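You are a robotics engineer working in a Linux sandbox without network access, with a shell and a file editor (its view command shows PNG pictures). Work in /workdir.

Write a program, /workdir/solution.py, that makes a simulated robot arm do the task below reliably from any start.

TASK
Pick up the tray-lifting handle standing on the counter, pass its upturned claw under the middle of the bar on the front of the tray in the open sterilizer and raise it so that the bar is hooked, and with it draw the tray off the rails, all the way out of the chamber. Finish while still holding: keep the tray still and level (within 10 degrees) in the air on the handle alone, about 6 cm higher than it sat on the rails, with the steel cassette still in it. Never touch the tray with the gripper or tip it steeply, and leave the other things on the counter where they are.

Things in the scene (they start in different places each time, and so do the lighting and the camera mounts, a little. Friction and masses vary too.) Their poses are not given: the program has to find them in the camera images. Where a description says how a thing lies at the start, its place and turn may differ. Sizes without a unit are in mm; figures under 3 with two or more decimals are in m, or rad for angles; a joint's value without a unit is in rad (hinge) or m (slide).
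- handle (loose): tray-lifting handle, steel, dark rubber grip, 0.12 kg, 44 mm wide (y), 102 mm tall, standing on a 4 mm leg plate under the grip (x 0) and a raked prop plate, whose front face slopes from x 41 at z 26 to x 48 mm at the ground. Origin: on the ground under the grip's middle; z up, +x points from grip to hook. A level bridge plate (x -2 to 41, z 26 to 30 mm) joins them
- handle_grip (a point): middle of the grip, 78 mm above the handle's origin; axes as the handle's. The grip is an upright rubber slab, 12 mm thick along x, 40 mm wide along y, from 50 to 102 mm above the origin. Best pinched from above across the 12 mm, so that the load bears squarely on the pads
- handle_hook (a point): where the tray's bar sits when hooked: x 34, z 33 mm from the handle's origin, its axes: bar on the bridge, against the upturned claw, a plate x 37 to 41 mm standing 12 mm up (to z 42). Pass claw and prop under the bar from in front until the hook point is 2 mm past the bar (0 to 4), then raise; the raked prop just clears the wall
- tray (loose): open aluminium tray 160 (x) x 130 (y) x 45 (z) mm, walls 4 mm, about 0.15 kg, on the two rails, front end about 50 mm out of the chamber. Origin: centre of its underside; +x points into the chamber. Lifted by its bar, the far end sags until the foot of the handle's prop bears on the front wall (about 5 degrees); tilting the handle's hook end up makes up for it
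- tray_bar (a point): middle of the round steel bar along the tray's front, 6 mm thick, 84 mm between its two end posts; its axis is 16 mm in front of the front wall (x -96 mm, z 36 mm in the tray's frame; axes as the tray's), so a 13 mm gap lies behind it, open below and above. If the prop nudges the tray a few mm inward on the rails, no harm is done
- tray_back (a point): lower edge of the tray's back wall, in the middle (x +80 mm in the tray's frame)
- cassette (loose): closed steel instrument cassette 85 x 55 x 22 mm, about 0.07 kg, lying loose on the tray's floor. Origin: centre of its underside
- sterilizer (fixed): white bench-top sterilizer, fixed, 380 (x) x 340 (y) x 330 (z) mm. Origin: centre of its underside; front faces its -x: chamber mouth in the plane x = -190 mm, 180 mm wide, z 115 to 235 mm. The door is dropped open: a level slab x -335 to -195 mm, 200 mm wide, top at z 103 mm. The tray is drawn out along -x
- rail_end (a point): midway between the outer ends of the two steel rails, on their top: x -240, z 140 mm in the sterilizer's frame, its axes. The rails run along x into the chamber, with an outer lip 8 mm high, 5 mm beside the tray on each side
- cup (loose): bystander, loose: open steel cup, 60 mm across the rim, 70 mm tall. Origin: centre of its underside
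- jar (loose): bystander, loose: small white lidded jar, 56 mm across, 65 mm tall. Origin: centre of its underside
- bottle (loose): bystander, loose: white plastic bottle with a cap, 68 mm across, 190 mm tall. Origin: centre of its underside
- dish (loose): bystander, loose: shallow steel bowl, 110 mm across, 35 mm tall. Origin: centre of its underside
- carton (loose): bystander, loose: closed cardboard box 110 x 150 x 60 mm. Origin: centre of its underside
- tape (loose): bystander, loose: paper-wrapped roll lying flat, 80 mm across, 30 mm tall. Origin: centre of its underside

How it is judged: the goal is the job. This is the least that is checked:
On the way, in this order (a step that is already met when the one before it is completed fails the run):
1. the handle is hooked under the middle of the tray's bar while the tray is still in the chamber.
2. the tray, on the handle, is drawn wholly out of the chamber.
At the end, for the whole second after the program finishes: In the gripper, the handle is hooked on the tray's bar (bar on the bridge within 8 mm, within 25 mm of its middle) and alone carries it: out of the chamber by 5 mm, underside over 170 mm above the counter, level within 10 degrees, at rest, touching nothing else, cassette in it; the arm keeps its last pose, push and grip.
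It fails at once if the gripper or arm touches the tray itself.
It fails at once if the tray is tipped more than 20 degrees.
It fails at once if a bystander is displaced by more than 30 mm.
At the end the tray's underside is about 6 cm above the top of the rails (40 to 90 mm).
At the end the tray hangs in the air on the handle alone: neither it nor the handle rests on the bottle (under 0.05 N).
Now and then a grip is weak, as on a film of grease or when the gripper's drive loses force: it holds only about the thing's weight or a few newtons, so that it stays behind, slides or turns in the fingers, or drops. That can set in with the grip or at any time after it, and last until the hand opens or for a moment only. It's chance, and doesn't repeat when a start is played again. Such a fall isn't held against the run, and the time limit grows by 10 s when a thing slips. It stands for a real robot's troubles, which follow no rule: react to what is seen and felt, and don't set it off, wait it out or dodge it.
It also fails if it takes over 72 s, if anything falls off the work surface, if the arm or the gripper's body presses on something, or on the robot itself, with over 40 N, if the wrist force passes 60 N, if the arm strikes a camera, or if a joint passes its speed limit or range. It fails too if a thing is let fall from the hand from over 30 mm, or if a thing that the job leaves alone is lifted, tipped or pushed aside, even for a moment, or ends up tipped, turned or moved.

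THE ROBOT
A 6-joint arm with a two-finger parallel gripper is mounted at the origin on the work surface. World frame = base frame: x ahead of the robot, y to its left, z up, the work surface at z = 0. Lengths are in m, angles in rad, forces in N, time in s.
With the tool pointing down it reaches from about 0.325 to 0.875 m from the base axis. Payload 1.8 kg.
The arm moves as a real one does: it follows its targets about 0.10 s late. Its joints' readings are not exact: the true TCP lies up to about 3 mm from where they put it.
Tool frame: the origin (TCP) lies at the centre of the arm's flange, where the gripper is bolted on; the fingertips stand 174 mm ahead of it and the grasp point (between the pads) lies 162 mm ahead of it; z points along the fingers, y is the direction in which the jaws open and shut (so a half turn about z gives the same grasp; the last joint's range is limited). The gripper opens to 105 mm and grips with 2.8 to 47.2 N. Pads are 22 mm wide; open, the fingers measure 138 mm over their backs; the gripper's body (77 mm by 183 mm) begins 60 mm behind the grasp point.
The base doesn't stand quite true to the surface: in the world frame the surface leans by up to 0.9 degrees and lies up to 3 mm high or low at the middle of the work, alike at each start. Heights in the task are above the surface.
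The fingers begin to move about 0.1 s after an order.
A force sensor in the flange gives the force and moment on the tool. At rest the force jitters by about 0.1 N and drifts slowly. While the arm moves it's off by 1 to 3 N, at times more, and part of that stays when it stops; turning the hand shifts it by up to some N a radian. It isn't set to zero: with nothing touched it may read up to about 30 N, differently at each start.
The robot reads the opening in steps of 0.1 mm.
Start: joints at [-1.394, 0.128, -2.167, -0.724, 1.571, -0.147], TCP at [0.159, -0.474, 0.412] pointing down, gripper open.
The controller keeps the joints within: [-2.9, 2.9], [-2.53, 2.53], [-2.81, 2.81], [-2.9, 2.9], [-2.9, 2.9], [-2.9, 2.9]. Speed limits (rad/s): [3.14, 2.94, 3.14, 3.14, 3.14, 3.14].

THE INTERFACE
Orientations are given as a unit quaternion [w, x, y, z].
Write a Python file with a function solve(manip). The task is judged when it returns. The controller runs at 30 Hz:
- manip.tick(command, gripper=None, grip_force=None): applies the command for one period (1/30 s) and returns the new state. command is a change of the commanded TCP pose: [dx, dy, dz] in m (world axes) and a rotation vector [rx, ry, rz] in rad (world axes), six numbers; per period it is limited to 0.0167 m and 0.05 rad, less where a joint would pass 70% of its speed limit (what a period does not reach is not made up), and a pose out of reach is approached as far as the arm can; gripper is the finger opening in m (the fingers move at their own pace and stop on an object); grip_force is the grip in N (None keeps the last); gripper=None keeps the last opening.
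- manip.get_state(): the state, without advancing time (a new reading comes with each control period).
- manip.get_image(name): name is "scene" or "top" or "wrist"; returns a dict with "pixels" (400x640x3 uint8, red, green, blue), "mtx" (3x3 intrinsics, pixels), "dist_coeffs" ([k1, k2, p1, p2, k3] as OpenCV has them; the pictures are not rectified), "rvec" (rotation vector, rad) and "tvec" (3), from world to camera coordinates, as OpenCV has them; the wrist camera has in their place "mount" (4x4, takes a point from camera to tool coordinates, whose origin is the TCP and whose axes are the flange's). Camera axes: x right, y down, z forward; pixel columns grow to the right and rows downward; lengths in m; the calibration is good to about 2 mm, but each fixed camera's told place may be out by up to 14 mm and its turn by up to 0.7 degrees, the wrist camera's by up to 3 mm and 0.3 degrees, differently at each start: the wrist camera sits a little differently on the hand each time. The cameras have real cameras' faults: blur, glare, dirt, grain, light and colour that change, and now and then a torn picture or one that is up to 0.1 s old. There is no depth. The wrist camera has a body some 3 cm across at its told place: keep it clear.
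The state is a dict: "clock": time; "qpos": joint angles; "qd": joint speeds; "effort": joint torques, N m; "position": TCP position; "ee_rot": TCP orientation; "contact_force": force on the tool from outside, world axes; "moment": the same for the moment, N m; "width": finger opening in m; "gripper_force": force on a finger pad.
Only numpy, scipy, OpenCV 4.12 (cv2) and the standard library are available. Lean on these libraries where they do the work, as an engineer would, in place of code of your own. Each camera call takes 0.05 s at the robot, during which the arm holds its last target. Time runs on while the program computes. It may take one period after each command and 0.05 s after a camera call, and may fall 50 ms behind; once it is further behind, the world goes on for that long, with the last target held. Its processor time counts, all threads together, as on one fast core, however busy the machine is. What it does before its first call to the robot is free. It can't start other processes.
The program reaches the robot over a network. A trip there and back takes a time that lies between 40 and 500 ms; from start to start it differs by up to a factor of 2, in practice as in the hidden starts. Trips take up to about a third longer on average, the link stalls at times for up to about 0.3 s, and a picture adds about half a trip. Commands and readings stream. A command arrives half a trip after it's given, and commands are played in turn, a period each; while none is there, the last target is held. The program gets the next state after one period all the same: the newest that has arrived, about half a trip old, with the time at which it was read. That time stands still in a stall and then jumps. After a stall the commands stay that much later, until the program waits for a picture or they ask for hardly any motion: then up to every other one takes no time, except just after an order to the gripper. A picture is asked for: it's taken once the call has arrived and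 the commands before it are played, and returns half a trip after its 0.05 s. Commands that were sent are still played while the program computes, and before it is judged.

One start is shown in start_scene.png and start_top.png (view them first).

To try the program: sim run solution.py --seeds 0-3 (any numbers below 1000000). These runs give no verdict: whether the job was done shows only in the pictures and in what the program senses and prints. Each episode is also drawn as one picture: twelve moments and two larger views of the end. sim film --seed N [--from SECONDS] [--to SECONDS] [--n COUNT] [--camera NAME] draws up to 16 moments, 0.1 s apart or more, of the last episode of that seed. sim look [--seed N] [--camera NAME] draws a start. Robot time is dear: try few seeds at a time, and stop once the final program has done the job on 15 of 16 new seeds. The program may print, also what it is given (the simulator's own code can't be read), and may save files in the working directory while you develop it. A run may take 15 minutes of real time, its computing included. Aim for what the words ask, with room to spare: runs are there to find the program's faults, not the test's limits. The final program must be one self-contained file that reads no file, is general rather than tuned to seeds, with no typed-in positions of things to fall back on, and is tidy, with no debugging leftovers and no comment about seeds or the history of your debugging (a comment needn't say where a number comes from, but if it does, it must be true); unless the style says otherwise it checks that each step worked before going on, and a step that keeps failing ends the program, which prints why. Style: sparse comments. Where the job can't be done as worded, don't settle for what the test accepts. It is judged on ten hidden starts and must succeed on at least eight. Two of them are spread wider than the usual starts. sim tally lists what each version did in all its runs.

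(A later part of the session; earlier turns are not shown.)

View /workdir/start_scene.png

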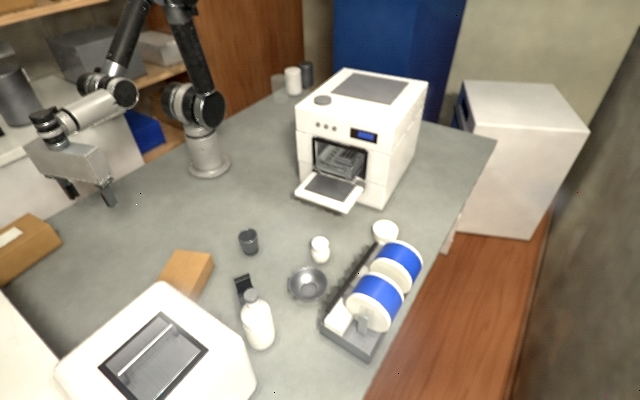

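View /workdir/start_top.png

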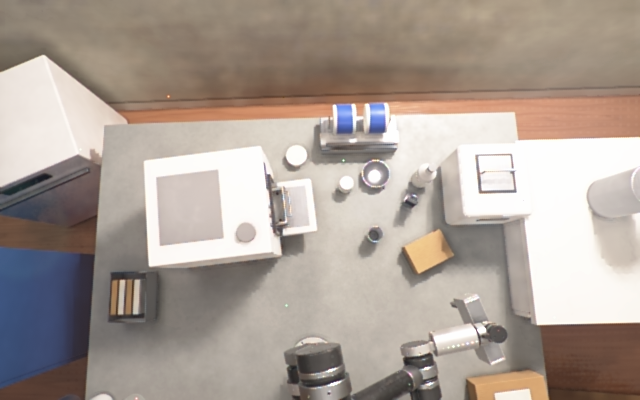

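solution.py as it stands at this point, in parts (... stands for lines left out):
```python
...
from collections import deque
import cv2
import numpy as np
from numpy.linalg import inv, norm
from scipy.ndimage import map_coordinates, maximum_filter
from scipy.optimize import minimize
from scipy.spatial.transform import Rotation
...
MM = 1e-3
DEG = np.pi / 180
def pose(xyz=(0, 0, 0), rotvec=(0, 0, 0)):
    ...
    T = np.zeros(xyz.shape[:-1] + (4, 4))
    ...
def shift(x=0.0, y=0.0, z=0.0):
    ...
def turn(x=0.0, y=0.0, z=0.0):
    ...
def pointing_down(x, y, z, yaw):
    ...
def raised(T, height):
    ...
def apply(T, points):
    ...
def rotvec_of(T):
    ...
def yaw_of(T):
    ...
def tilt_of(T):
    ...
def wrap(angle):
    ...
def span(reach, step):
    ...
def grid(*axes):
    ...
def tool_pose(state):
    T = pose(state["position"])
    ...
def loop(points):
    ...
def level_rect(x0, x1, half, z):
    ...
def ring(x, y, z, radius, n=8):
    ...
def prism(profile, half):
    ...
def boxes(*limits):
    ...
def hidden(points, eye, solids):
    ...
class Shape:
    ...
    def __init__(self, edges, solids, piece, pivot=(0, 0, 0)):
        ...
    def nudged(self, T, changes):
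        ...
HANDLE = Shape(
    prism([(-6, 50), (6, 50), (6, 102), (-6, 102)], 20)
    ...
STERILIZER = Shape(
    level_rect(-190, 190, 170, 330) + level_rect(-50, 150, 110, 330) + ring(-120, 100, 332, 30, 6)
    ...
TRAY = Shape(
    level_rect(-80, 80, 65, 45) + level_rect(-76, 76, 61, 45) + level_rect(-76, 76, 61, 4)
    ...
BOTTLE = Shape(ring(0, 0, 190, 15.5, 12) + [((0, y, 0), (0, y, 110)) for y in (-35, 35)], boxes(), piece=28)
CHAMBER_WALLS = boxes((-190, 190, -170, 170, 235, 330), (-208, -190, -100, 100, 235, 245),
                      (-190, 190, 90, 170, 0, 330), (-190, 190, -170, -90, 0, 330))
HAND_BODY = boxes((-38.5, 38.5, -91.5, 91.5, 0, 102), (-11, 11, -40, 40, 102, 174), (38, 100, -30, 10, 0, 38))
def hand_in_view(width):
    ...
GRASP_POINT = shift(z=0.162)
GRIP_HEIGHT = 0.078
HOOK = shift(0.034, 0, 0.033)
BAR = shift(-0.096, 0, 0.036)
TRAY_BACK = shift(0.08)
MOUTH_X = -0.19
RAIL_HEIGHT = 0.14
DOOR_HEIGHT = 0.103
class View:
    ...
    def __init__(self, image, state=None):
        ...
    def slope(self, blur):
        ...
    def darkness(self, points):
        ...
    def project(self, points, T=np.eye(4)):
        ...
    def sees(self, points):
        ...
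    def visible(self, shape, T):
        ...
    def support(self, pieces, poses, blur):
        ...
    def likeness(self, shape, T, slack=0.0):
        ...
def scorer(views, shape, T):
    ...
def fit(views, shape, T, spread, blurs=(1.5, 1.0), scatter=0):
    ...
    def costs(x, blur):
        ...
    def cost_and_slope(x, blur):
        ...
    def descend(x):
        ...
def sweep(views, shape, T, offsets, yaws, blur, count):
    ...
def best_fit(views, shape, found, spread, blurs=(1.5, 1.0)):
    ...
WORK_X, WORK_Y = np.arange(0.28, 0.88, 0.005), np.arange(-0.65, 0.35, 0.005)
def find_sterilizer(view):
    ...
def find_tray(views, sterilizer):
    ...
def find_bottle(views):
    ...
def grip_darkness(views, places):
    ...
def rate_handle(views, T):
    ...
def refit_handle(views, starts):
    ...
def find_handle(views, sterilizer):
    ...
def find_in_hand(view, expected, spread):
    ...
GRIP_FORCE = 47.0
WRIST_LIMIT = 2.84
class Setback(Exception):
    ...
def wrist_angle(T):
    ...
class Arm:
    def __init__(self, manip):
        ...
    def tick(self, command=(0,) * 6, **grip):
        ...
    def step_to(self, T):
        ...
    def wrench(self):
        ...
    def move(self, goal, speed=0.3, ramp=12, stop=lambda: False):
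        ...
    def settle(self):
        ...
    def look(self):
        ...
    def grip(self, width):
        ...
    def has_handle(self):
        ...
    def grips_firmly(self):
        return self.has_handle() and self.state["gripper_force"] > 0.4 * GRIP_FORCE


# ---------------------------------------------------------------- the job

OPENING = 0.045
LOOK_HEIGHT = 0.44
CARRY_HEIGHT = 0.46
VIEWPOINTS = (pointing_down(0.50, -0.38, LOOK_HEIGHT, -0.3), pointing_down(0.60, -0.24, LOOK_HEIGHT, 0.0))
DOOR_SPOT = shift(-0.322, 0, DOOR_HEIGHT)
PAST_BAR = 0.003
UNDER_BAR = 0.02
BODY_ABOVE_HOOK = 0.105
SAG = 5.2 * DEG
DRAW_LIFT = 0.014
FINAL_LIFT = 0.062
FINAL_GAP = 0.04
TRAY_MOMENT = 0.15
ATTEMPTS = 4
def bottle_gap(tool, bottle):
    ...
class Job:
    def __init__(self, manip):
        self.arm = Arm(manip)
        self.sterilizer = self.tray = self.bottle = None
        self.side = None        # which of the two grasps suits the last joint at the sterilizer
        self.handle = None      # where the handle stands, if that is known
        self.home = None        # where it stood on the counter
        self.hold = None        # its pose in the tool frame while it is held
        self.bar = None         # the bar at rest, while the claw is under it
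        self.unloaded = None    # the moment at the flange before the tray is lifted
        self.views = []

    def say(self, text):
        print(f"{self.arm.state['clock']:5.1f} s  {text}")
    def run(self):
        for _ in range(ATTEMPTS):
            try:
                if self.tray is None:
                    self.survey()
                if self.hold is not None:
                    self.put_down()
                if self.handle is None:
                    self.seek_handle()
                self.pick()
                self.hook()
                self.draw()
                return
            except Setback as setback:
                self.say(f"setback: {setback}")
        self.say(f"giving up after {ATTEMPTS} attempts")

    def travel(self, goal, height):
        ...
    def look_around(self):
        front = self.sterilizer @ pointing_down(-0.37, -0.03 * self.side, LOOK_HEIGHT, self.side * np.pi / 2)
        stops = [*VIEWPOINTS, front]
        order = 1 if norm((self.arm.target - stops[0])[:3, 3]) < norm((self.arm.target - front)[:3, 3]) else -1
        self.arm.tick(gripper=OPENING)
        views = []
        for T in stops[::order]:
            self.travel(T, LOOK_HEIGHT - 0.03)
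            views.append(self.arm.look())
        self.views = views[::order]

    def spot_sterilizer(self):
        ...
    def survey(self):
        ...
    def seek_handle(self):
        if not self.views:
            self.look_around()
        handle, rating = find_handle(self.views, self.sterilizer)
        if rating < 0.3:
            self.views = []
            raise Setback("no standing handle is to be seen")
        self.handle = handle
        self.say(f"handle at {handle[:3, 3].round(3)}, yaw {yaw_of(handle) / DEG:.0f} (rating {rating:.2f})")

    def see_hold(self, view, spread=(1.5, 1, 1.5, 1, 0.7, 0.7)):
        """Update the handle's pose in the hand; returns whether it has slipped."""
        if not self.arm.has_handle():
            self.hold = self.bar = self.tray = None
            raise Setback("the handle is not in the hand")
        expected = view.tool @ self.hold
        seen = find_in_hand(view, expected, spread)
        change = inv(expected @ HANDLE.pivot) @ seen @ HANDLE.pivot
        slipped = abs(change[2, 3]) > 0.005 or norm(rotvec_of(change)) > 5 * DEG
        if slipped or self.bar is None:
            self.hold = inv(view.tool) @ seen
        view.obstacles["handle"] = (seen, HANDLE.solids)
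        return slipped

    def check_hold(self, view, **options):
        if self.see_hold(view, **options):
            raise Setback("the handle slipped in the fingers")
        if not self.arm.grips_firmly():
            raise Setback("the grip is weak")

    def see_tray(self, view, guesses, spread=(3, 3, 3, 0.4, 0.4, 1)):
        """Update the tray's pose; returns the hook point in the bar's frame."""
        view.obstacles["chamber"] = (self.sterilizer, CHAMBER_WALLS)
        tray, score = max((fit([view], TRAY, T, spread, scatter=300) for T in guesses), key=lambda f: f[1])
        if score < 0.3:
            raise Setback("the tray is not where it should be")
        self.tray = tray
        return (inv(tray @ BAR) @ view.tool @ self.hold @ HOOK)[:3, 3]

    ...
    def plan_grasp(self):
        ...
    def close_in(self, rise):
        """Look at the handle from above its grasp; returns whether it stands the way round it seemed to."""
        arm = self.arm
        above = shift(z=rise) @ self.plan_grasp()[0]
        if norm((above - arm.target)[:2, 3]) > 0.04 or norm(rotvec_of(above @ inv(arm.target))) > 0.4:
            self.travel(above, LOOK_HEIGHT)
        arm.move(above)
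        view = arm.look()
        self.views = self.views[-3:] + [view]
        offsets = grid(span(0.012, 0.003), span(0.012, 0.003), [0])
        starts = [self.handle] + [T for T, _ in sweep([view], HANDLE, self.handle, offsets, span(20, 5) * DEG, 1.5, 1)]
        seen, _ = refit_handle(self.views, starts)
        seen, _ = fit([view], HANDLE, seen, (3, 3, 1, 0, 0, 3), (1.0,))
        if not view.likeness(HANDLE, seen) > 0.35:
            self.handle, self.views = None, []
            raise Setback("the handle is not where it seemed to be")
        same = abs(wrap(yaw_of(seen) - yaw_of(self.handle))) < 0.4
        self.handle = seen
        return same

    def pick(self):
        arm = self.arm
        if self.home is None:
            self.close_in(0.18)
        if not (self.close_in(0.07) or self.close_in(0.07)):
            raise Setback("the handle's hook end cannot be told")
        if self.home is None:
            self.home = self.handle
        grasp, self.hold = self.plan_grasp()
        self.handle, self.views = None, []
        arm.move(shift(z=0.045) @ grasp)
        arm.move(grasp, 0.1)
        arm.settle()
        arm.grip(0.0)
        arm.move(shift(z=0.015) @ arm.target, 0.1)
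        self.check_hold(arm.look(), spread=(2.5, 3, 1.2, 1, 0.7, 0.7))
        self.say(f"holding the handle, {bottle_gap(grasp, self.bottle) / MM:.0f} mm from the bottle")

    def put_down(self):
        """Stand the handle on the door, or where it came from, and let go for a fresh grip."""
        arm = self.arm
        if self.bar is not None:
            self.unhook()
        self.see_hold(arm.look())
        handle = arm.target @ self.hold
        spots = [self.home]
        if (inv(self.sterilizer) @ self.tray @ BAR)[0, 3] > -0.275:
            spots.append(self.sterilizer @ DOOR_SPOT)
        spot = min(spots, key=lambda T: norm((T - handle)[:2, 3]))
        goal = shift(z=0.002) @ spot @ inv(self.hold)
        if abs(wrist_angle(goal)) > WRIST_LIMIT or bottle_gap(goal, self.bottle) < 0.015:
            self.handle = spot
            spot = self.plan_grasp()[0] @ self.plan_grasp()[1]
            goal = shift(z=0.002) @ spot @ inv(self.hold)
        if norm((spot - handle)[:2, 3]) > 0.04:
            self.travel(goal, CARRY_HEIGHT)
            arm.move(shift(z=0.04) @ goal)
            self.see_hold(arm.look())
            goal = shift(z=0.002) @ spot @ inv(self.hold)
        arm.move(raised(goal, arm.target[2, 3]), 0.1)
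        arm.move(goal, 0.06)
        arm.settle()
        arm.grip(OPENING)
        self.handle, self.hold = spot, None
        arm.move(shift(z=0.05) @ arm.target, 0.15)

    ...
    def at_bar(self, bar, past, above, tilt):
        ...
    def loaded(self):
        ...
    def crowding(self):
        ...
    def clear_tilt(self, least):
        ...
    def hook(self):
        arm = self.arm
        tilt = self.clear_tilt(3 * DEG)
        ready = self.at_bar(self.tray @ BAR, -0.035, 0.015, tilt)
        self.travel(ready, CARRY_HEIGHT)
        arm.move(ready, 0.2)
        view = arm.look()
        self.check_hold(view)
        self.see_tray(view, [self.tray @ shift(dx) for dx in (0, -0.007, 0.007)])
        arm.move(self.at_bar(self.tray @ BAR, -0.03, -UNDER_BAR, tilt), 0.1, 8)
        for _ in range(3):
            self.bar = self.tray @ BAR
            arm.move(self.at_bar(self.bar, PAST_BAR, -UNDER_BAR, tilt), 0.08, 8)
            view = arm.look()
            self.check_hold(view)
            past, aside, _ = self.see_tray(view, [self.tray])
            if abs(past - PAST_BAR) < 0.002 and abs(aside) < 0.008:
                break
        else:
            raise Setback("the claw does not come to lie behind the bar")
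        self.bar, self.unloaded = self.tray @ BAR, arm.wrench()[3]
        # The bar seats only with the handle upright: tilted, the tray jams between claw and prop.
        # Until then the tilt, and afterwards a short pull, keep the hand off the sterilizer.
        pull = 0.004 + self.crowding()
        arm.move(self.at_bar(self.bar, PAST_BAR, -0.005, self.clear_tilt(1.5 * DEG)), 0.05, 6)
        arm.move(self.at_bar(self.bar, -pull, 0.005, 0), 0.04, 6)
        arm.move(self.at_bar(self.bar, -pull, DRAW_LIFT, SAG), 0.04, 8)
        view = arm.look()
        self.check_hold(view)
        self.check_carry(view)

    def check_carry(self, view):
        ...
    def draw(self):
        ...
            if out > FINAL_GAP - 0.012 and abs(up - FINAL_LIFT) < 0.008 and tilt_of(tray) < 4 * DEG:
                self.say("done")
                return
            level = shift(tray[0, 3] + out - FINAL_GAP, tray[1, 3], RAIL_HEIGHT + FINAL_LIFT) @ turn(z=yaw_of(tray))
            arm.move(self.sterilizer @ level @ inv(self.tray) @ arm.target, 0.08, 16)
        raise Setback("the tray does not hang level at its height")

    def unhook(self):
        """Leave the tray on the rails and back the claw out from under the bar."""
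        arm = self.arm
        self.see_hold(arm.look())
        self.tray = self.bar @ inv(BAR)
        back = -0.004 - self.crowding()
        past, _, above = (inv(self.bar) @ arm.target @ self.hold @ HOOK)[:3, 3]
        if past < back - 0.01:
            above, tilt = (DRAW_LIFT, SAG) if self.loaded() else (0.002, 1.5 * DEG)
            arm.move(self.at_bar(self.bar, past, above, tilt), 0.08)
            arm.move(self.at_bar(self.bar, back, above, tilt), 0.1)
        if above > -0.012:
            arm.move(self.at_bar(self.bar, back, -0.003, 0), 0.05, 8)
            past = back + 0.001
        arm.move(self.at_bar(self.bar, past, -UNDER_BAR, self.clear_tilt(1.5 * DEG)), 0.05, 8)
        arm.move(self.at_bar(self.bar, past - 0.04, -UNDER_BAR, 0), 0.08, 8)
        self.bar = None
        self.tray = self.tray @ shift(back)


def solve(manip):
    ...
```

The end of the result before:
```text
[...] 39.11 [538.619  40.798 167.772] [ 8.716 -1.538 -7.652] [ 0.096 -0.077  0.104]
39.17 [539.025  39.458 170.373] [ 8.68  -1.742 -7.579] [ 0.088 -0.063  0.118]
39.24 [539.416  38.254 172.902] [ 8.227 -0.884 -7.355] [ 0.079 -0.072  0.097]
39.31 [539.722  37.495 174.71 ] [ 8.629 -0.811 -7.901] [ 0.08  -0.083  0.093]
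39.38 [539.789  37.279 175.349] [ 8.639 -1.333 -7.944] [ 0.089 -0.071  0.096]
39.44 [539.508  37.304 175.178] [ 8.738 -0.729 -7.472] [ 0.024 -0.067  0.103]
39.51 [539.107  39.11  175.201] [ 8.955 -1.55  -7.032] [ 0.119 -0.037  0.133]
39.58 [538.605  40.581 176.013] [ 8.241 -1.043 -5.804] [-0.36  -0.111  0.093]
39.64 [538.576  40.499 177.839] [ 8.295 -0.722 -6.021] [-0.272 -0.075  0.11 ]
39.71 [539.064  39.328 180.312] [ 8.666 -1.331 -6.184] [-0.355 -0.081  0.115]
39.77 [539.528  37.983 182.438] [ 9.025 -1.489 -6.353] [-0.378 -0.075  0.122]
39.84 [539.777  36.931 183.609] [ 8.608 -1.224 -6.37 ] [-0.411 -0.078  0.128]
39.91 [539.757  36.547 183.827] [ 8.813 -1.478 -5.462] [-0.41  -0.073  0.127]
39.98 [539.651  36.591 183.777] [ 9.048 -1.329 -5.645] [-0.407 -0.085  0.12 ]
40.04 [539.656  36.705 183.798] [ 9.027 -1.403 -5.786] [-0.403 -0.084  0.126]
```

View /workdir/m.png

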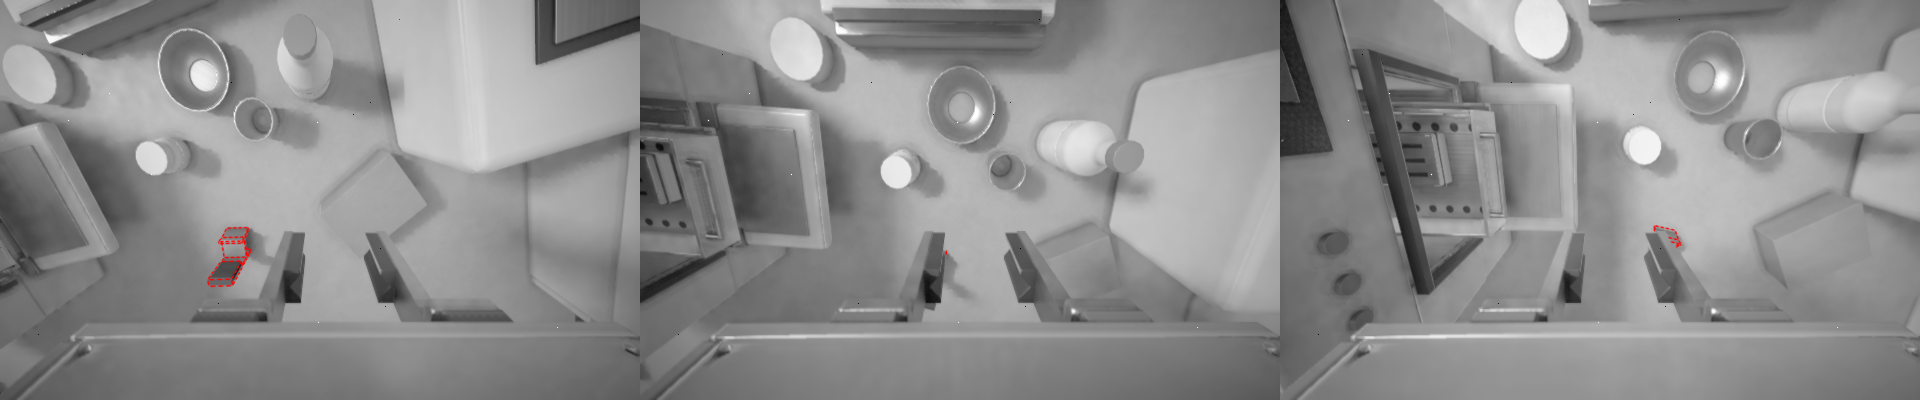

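```bash
cd /workdir; python3 - <<'E'
import pickle,glob,numpy as np
for f in sorted(glob.glob('d/r_*')):
    S=pickle.load(open(f,'rb'))['states']; g=np.array([s['gripper_force'] for s in S]);w=np.array([s['width'] for s in S])
    k=np.flatnonzero(g>46)
    if len(k): print(f,g[k[0]+3:].min(),w[k[0]:].max(), np.diff([s['clock'] for s in S]).max())
s=open('solution.py').read()
def rep(a,b,n=1):
    global s
    assert s.count(a)==n,(a,s.count(a))
    s=s.replace(a,b)
rep("> 0.4 * GRIP_FORCE","> 0.75 * GRIP_FORCE")
rep('''VIEWPOINTS = (pointing_down(0.50, -0.38, LOOK_HEIGHT, -0.3), pointing_down(0.60, -0.24, LOOK_HEIGHT, 0.0))''',
'''VIEWPOINTS = ((0.48, -0.38), (0.60, -0.24), (0.42, -0.17))''')
rep("UNDER_BAR = 0.02\n","UNDER_BAR = 0.022\n")
rep('''        stops = [*VIEWPOINTS, front]
''','''        stops = [pointing_down(x, y, LOOK_HEIGHT, self.view_yaw) for x, y in VIEWPOINTS] + [front]
        self.view_yaw = 0.3 - self.view_yaw
''')
rep('''        self.views = []

    def say''','''        self.views = []
        self.view_yaw = -0.15   # alternates, so that the fingers hide other places the next time

    def say''')
a=s.index("    def see_hold");b=s.index("    def see_tray")
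s=s[:a]+'''    def see_hold(self, spread=(1.5, 1, 1.5, 1, 0.7, 0.7)):
        """Look, and update the handle's pose in the hand; returns the view and whether it has slipped."""
        for _ in range(2):
            view = self.arm.look()
            if not self.arm.has_handle():
                self.hold = self.bar = self.tray = None
                raise Setback("the handle is not in the hand")
            expected = view.tool @ self.hold
            seen = find_in_hand(view, expected, spread)
            change = inv(expected @ HANDLE.pivot) @ seen @ HANDLE.pivot
            slipped = abs(change[2, 3]) > 0.005 or norm(rotvec_of(change)) > 5 * DEG
            if not slipped:
                break
        if slipped or self.bar is None:
            self.hold = inv(view.tool) @ seen
        view.obstacles["handle"] = (seen, HANDLE.solids)
        return view, slipped

    def check_hold(self, **options):
        view, slipped = self.see_hold(**options)
        if slipped:
            raise Setback("the handle slipped in the fingers")
        self.check_grip()
        return view

    def check_grip(self):
        if not self.arm.grips_firmly():
            raise Setback("the grip is weak")

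'''+s[b:]
rep("self.check_hold(arm.look(), spread","self.check_hold(spread")
rep("self.see_hold(arm.look())","self.see_hold()",3)
rep('''        self.travel(ready, CARRY_HEIGHT)
        arm.move(ready, 0.2)
        view = arm.look()
        self.check_hold(view)
        self.see_tray(view, [self''','''        arm.move(raised(arm.target, CARRY_HEIGHT), stop=lambda: not arm.grips_firmly())
        self.check_grip()
        self.travel(ready, CARRY_HEIGHT)
        arm.move(ready, 0.2)
        self.see_tray(self.check_hold(), [self''')
rep('''            view = arm.look()
            self.check_hold(view)
            past, aside, _ = self.see_tray(view, [self.tray])''','''            past, aside, _ = self.see_tray(self.check_hold(), [self.tray])''')
a=s.index("        arm.move(self.at_bar(self.bar, -pull, 0.005, 0)");b=s.index("    def unhook")
s=s[:a]+'''        for above, tilt in ((-0.001, 0), (0.007, 0), (DRAW_LIFT, SAG)):
            arm.move(self.at_bar(self.bar, -pull, above, tilt), 0.04, 6)

    def check_carry(self, view):
        """Confirm that the tray hangs on the handle; returns its pose in the sterilizer's frame."""
        if not self.loaded():
            raise Setback("the handle does not carry the tray")
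        self.check_grip()
        hanging = view.tool @ self.hold @ HOOK @ turn(y=SAG) @ inv(BAR)
        seat = self.see_tray(view, [hanging, shift(z=0.008) @ hanging], (2, 3, 3, 1, 1.5, 1))
        tray = inv(self.sterilizer) @ self.tray
        self.say(f"tray carried: back {(MOUTH_X - (tray @ TRAY_BACK)[0, 3]) / MM:.0f} mm out, "
                 f"{(tray[2, 3] - RAIL_HEIGHT) / MM:.0f} mm up, tilt {tilt_of(tray) / DEG:.1f} deg, "
                 f"hook point {(seat / MM).round(1)} mm from the bar's middle")
        if norm(seat[[0, 2]]) > 0.008:
            raise Setback("the bar is not seated on the bridge")
        return tray

    def draw(self):
        """Out just above the rails, then up."""
        arm = self.arm
        view = self.check_hold()
        for _ in range(6):
            try:
                tray = self.check_carry(view)
            except Setback:
                tray = self.check_carry(self.see_hold()[0])
            short = FINAL_GAP - (MOUTH_X - (tray @ TRAY_BACK)[0, 3])
            lift = FINAL_LIFT if short < 0.012 else DRAW_LIFT
            if short < 0.012 and abs(tray[2, 3] - RAIL_HEIGHT - lift) < 0.008 and tilt_of(tray) < 4 * DEG:
                return
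            goal = shift(tray[0, 3] - short, tray[1, 3], RAIL_HEIGHT + lift) @ turn(z=yaw_of(tray))
            arm.move(self.sterilizer @ goal @ inv(self.tray) @ arm.target, 0.1, 16,
                     stop=lambda: not (self.loaded() and arm.grips_firmly()))
            view, _ = self.see_hold()
        raise Setback("the tray does not hang level at its height")

'''+s[b:]
rep('''                self.draw()
''','''                self.draw()
                self.say("done")
''')
rep("> -0.275:","> -0.266:")
open('solution.py','w').write(s)
E
cat > faults.py <<'E'

_F = dict(on=False, done=False, t0=None)
def _fault(k):
    J = _JOB
    if 'gripper' in k and _F['on']:
        _F.update(on=False, done=True)
    if _F['done'] or J.hold is None: return k
    if not _F['on'] and _trigger(J):
        _F.update(on=True); print('FAULT at', J.arm.state['clock']); return dict(_effect)
    return k
def _past(J): return (inv(J.bar) @ J.arm.target @ J.hold @ HOOK)[:3, 3]
E
mk(){ cat solution.py wrap.py faults.py > $1.py; echo "def _trigger(J): return $2" >> $1.py; echo "_effect=$3" >> $1.py; }
mk f1 "J.arm.state['gripper_force']>46" "dict(gripper=0.0135)"
mk f2 "J.bar is not None and _past(J)[2]>-0.012" "dict(grip_force=3.0)"
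mk f3 "J.bar is not None and _past(J)[0]<-0.04 and _past(J)[2]>0" "dict(grip_force=8.0)"
mk f4 "J.bar is not None and _past(J)[0]<-0.12 and _past(J)[2]>0" "dict(grip_force=17.0)"
for p in "f1 3" "f2 8" "f3 12" "f4 13"; do set -- $p; sim run $1.py --seeds $2 > log_$1.txt; done; cat log_f?.txt | cut -c1-170
```

```text
d/r_1799218148.410.pkl 46.97205305099487 0.011692 1.5250000000000004
d/r_1799218149.291.pkl 46.89228596169857 0.011692 1.5333999999999994
d/r_1799218149.853.pkl 46.99300289154053 0.011692 1.4250000000000007
d/r_1799218171.863.pkl 46.976884603500366 0.011692 1.4584000000000001
d/r_1799218175.511.pkl 46.95747792720795 0.011692 1.5084
d/r_1799218177.139.pkl 46.95179879665375 0.011692 1.416599999999999
d/r_1799218190.013.pkl 0.0 0.044992 1.5750000000000002
d/r_1799218201.740.pkl 46.93433225154877 0.011692 1.3583999999999996
d/r_1799218205.321.pkl 0.0 0.044992 1.4249999999999998
seed 3: ran (40.32 s, 4.29 s of it while the program computed)
  peaks (forces smoothed over 0.04 s; joint_speed as a share of its limit): {'wrist_N': 4.65, 'joint_speed': 0.43}
  printed:
      8.5 s  tray at [0.61  0.152 0.136] (score 0.84), bottle at [ 0.655 -0.4  ]
      8.5 s  handle at [ 0.405 -0.166 -0.002], yaw -17 (rating 0.67)
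            close <[ 0.3 -2.3 -0.6] [ 0.  0. -1.]> 0.8 q6 1.31 1.31
            close <[-0.3 -0.3 -0.1] [0.  0.  0.2]> 0.79 q6 1.32 1.32
    FAULT at 17.1833
            hand <[ 1.2 -4.2 -1.4] [-0.4  1.1  0.2]> 0.55
     18.4 s  setback: the grip is weak
            hand <[ 1.2  0.3 -1.5] [-0.6 -0.3  0.1]> 0.63
            close <[ 3.1 -1.1  3.1] [ 0.   0.  -0.5]> 0.8 q6 1.32 1.32
            hand <[ 1.3 -0.8 -0.5] [ 0.6  0.2 -0.3]> 0.73
     25.9 s  holding the handle, 205 mm from the bottle
            hand <[-0.4 -0.2 -0.1] [-0.8 -0.3 -0.3]> 0.75
            tray <[0.2 2.3 0.4] [ 0.1 -0.   0.1]> hook <[-35.7  -3.7  13.1] [-0.8 -3.1 -0.4]> 1.06 M [ 0.26 -0.04]
            hand <[-0.2  0.3 -0.2] [-0.1 -0.4  0.3]> 0.66
            tray <[-0.8 -0.   0.9] [0.1 0.2 0.1]> hook <[  3.9   0.4 -22.9] [-0.1 -3.2 -0.1]> 1.09 M [ 1.03 -0.04]
            hand <[-0.  -0.4 -0.6] [-0.2  0.2 -0.1]> 0.6
            tray <[-0.7  0.4 -0.8] [0.1 0.6 0.5]> hook <[ 0.4  0.5 -0.1] [-0.1 -5.8 -0.5]> 1.0 M [ 3.46 -0.45]
     34.7 s  tray carried: back -100 mm out, 15 mm up, tilt 0.8 deg, hook point [ 0.4  0.5 -0.1] mm from the bar's middle
            hand <[-0.1  0.3 -0.1] [-0.   0.1 -0.2]> 0.68
            tray <[-1.1  0.6 -0. ] [0.5 0.4 0.8]> hook <[ 0.8  1.  -0.6] [-0.5 -5.6 -0.7]> 1.12 M [ 3.19 -0.49]
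     37.1 s  tray carried: back 40 mm out, 14 mm up, tilt 0.5 deg, hook point [ 0.8  1.  -0.6] mm from the bar's middle
            hand <[-0.2  0.4 -0.3] [ 0.3  0.1 -0.2]> 0.64
            tray <[-1.1  0.7  0.1] [0.3 0.3 0.6]> hook <[ 0.9  0.5 -0.5] [-0.3 -5.5 -0.6]> 1.15 M [ 3.7  -0.48]
     38.8 s  tray carried: back 41 mm out, 62 mm up, tilt 0.3 deg, hook point [ 0.9  0.5 -0.5] mm from the bar's middle
     38.8 s  done
    d/r_1799218320.435.pkl
seed 3 drawn, picture: /workdir/pics/film_22_3.png
1 run
seed 8: ran (62.23 s, 5.12 s of it while the program computed)
  peaks (forces smoothed over 0.04 s; joint_speed as a share of its limit): {'wrist_N': 4.94, 'joint_speed': 0.36}
  printed:
      8.1 s  tray at [0.537 0.147 0.134] (score 0.91), bottle at [ 0.615 -0.455]
      8.1 s  handle at [ 0.429 -0.256 -0.   ], yaw 58 (rating 0.62)
            close <[-1.5 -1.3 -1.5] [0.  0.  1.1]> 0.61 q6 -0.13 -0.13
            close <[ 0.4  1.1 -0.3] [0.  0.  0.1]> 0.66 q6 -0.16 -0.16
            hand <[2.1 0.2 0.9] [-0.9  0.3 -0.5]> 0.6
     17.1 s  holding the handle, 148 mm from the bottle
            hand <[-0.2 -0.   0.4] [-0.4 -0.4  0.2]> 0.57
            tray <[ 1.8  3.  -0.3] [0.3 0.4 0.6]> hook <[-36.6  -1.9  13.4] [-0.6 -4.2 -0.3]> 1.12 M [-9.22  0.06]
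            hand <[ -0.3   5.  -12.7] [0.2 0.8 0.3]> 0.54
            hand <[ -0.1   5.3 -16.8] [-1.   0.7 -0.8]> 0.55
     23.4 s  setback: the handle slipped in the fingers
            hand <[0.1 0.2 0.3] [ 0.   0.1 -0.4]> 0.57
            hand <[-0.2  0.6  0.1] [0.6 0.6 0.4]> 0.62
            close <[  3.5 -15.7  -1.7] [ 0.   0.  14.8]> 0.62 q6 -0.2 -0.2
            hand <[2.4 3.7 0.7] [ 0.3 -0.3 -0.3]> 0.5
     33.0 s  holding the handle, 321 mm from the bottle
            hand <[-0.1 -0.3  0.5] [-0.3  0.3 -0.1]> 0.57
            tray <[-2.2  3.4  2.5] [-0.2 -0.2  1. ]> hook <[-33.   -2.   13.3] [-0.2 -2.5 -1.1]> 0.91 M [-9.47  0.08]
            hand <[0.3 0.5 0.6] [-0.2  0.1 -0.6]> 0.57
            tray <[ 1.8  0.7 -1.7] [-0.2 -0.1 -0. ]> hook <[  1.5  -0.6 -21. ] [ 0.2 -2.9  0.1]> 0.86 M [-8.82  0.07]
    FAULT at 37.9167
            hand <[-2.3  0.5 -0.7] [-0.2  1.4  0.4]> 0.51
     39.8 s  setback: the grip is weak
            hand <[-2.8  0.4 -0.6] [-0.4  2.1  0.5]> 0.56
            hand <[-0.1  0.2 -0.1] [0.4 0.7 0.4]> 0.65
            close <[ 0.9 -1.4 -3.4] [ 0. -0. -0.]> 0.63 q6 -0.2 -0.2
            hand <[2.  1.8 0.7] [-0.6  0.3  0.1]> 0.61
     49.6 s  holding the handle, 319 mm from the bottle
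            hand <[ 0.4 -0.2  0.4] [-0.   0.3 -0.6]> 0.62
            tray <[-3.9 -2.6  1.8] [-0.3 -0.   0.7]> hook <[-31.7   3.2  12.7] [ 0.3 -2.7 -1.3]> 0.91 M [-9.47  0.06]
            hand <[-0.2  0.2  1.9] [-0.3 -0.4  0.1]> 0.54
            tray <[ 0.7  0.4 -0.2] [-0.2  0.  -0.1]> hook <[  3.   -0.5 -22. ] [ 0.2 -3.1  0.1]> 0.84 M [-9.2   0.06]
            hand <[-0.5  0.   0.7] [0.  0.2 0.4]> 0.62
            tray <[-2.9  0.   6.5] [-0.2  0.4  1.2]> hook <[ 2.7  1.7 -7.1] [ 0.2 -5.6 -1.2]> 0.85 M [-6.07 -0.36]
     56.7 s  tray carried: back -93 mm out, 23 mm up, tilt 1.2 deg, hook point [ 2.7  1.7 -7.1] mm from the bar's middle
            hand <[-0.2 -0.2  0.1] [-0.   0.4  0.1]> 0.67
            tray <[-0.9  0.1  5.2] [ 0.4 -0.2  0.2]> hook <[ 1.   0.4 -4.9] [-0.4 -5.  -0.2]> 0.92 M [-5.72 -0.39]
     59.1 s  tray carried: back 38 mm out, 12 mm up, tilt 0.9 deg, hook point [ 1.   0.4 -4.9] mm from the bar's middle
            hand <[-0.1 -0.4  0.1] [-0.3  0.5 -0. ]> 0.72
            tray <[-0.5  0.2  4.9] [ 0.5 -0.6  0.1]> hook <[ 0.8  0.2 -3.9] [-0.5 -4.6 -0. ]> 0.94 M [-5.58 -0.37]
     60.7 s  tray carried: back 39 mm out, 62 mm up, tilt 0.4 deg, hook point [ 0.8  0.2 -3.9] mm from the bar's middle
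     60.7 s  done
    d/r_1799218371.586.pkl
seed 8 drawn, picture: /workdir/pics/film_23_8.png
1 run
seed 12: ran (50.23 s, 4.69 s of it while the program computed)
  peaks (forces smoothed over 0.04 s; joint_speed as a share of its limit): {'wrist_N': 4.34, 'joint_speed': 0.43}
  printed:
      8.3 s  tray at [0.55  0.231 0.138] (score 0.88), bottle at [ 0.695 -0.405]
      8.3 s  handle at [ 0.446 -0.092 -0.   ], yaw 21 (rating 0.60)
            close <[-3.7 -2.3 -1.1] [ 0.   0.  -1.8]> 0.71 q6 0.85 0.85
            close <[-0.3  1.5 -2.3] [ 0.   0.  -1.2]> 0.78 q6 0.87 0.87
            hand <[1.4 0.4 0.8] [-0.9  0.2 -0.1]> 0.61
     17.3 s  holding the handle, 267 mm from the bottle
            hand <[-0.1 -0.  -0.2] [ 0.5 -0.3 -0. ]> 0.59
            tray <[ 0.9  1.4 -1.3] [ 0.1  0.  -0.1]> hook <[-36.2  -1.4  14.3] [ 0.5 -3.2  0.1]> 0.9 M [ 5.98 -0.93]
            hand <[-0.   0.2  0.2] [-0.8  0.2 -0.1]> 0.52
            tray <[-0.8  0.5  0.5] [0.1 0.1 0.2]> hook <[  4.    0.  -22.5] [-0.1 -3.1 -0.2]> 0.97 M [ 6.28 -0.89]
            hand <[-0.2  0.1 -0.1] [-0.   0.1 -0.2]> 0.49
            tray <[-1.2 -0.8  2.7] [-0.3  0.4  0.3]> hook <[ 0.9  1.1 -3.4] [ 0.3 -5.6 -0.3]> 1.03 M [ 9.03 -1.34]
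     25.2 s  tray carried: back -104 mm out, 17 mm up, tilt 0.7 deg, hook point [ 0.9  1.1 -3.4] mm from the bar's middle
    FAULT at 25.9167
            hand <[-0.5 -0.1 -0.9] [ 0.2  1.8 -0.5]> 0.5
            hand <[-0.4  0.  -0.8] [ 0.1  1.7 -0.5]> 0.5
     26.8 s  setback: the grip is weak
            hand <[-0.3  0.1 -0.8] [ 0.2  1.7 -0.5]> 0.51
            hand <[-0.1 -0.1 -0.4] [-0.   0.3 -0.2]> 0.61
            close <[ 0.6 -0.2 -4.4] [-0.  -0.   0.3]> 0.68 q6 0.22 0.22
            hand <[1.2 1.8 0.5] [-0.4  0.  -0.4]> 0.57
     37.7 s  holding the handle, 389 mm from the bottle
            hand <[ 0.1 -0.2 -0.1] [-0.2 -0.1  0. ]> 0.56
            tray <[ 0.9 -2.5 -0.5] [0.1 0.1 0.2]> hook <[-35.9   2.1  16.2] [-0.4 -3.2 -0.2]> 0.88 M [ 5.9  -0.91]
            hand <[0.1 0.1 0.1] [-0.3  0.6 -0.2]> 0.49
            tray <[-0.7  0.7  0.5] [-0.   0.   0.2]> hook <[  4.2   0.4 -24.6] [ 0.2 -3.  -0.1]> 0.93 M [ 5.92 -0.89]
            hand <[ 0.2  0.2 -0.2] [-0.2  0.3 -0.3]> 0.47
            tray <[-1.2 -0.3  2.7] [-0.   0.5  0.4]> hook <[ 0.9  0.9 -3.6] [ 0.  -5.7 -0.4]> 0.96 M [ 9.4  -1.34]
     44.4 s  tray carried: back -100 mm out, 17 mm up, tilt 0.9 deg, hook point [ 0.9  0.9 -3.6] mm from the bar's middle
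            hand <[ 0.  -0.4  0.4] [ 0.1  0.5 -0.2]> 0.54
            tray <[-0.6  0.   2.1] [0.  0.  0.2]> hook <[ 0.6  0.4 -2.1] [-0.  -5.2 -0.2]> 0.95 M [ 9.06 -1.35]
     46.9 s  tray carried: back 40 mm out, 13 mm up, tilt 0.5 deg, hook point [ 0.6  0.4 -2.1] mm from the bar's middle
            hand <[-0.1 -0.4  0.6] [-0.1  0.4 -0.2]> 0.56
            tray <[-1.2 -0.6  3.6] [-0.3  0.2  0.2]> hook <[ 1.1  0.8 -3.9] [ 0.3 -5.4 -0.2]> 1.05 M [ 9.04 -1.31]
     48.7 s  tray carried: back 40 mm out, 64 mm up, tilt 0.4 deg, hook point [ 1.1  0.8 -3.9] mm from the bar's middle
     48.7 s  done
    d/r_1799218411.294.pkl
seed 12 drawn, picture: /workdir/pics/film_24_12.png
1 run
seed 13: ran (17.68 s, 2.88 s of it while the program computed)
  peaks (forces smoothed over 0.04 s; joint_speed as a share of its limit): {'wrist_N': 1.68, 'joint_speed': 0.49}
  printed:
      8.1 s  tray at [0.503 0.214 0.134] (score 0.98), bottle at [ 0.635 -0.41 ]
      8.1 s  handle at [ 0.555 -0.209 -0.001], yaw -138 (rating 0.63)
     11.3 s  setback: the hand bumped into something
     12.8 s  setback: the hand bumped into something
     14.3 s  setback: the hand bumped into something
     16.3 s  setback: the hand bumped into something
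     16.3 s  giving up after 4 attempts
    d/r_1799218426.535.pkl
seed 13 drawn, picture: /workdir/pics/film_25_13.png
1 run
```

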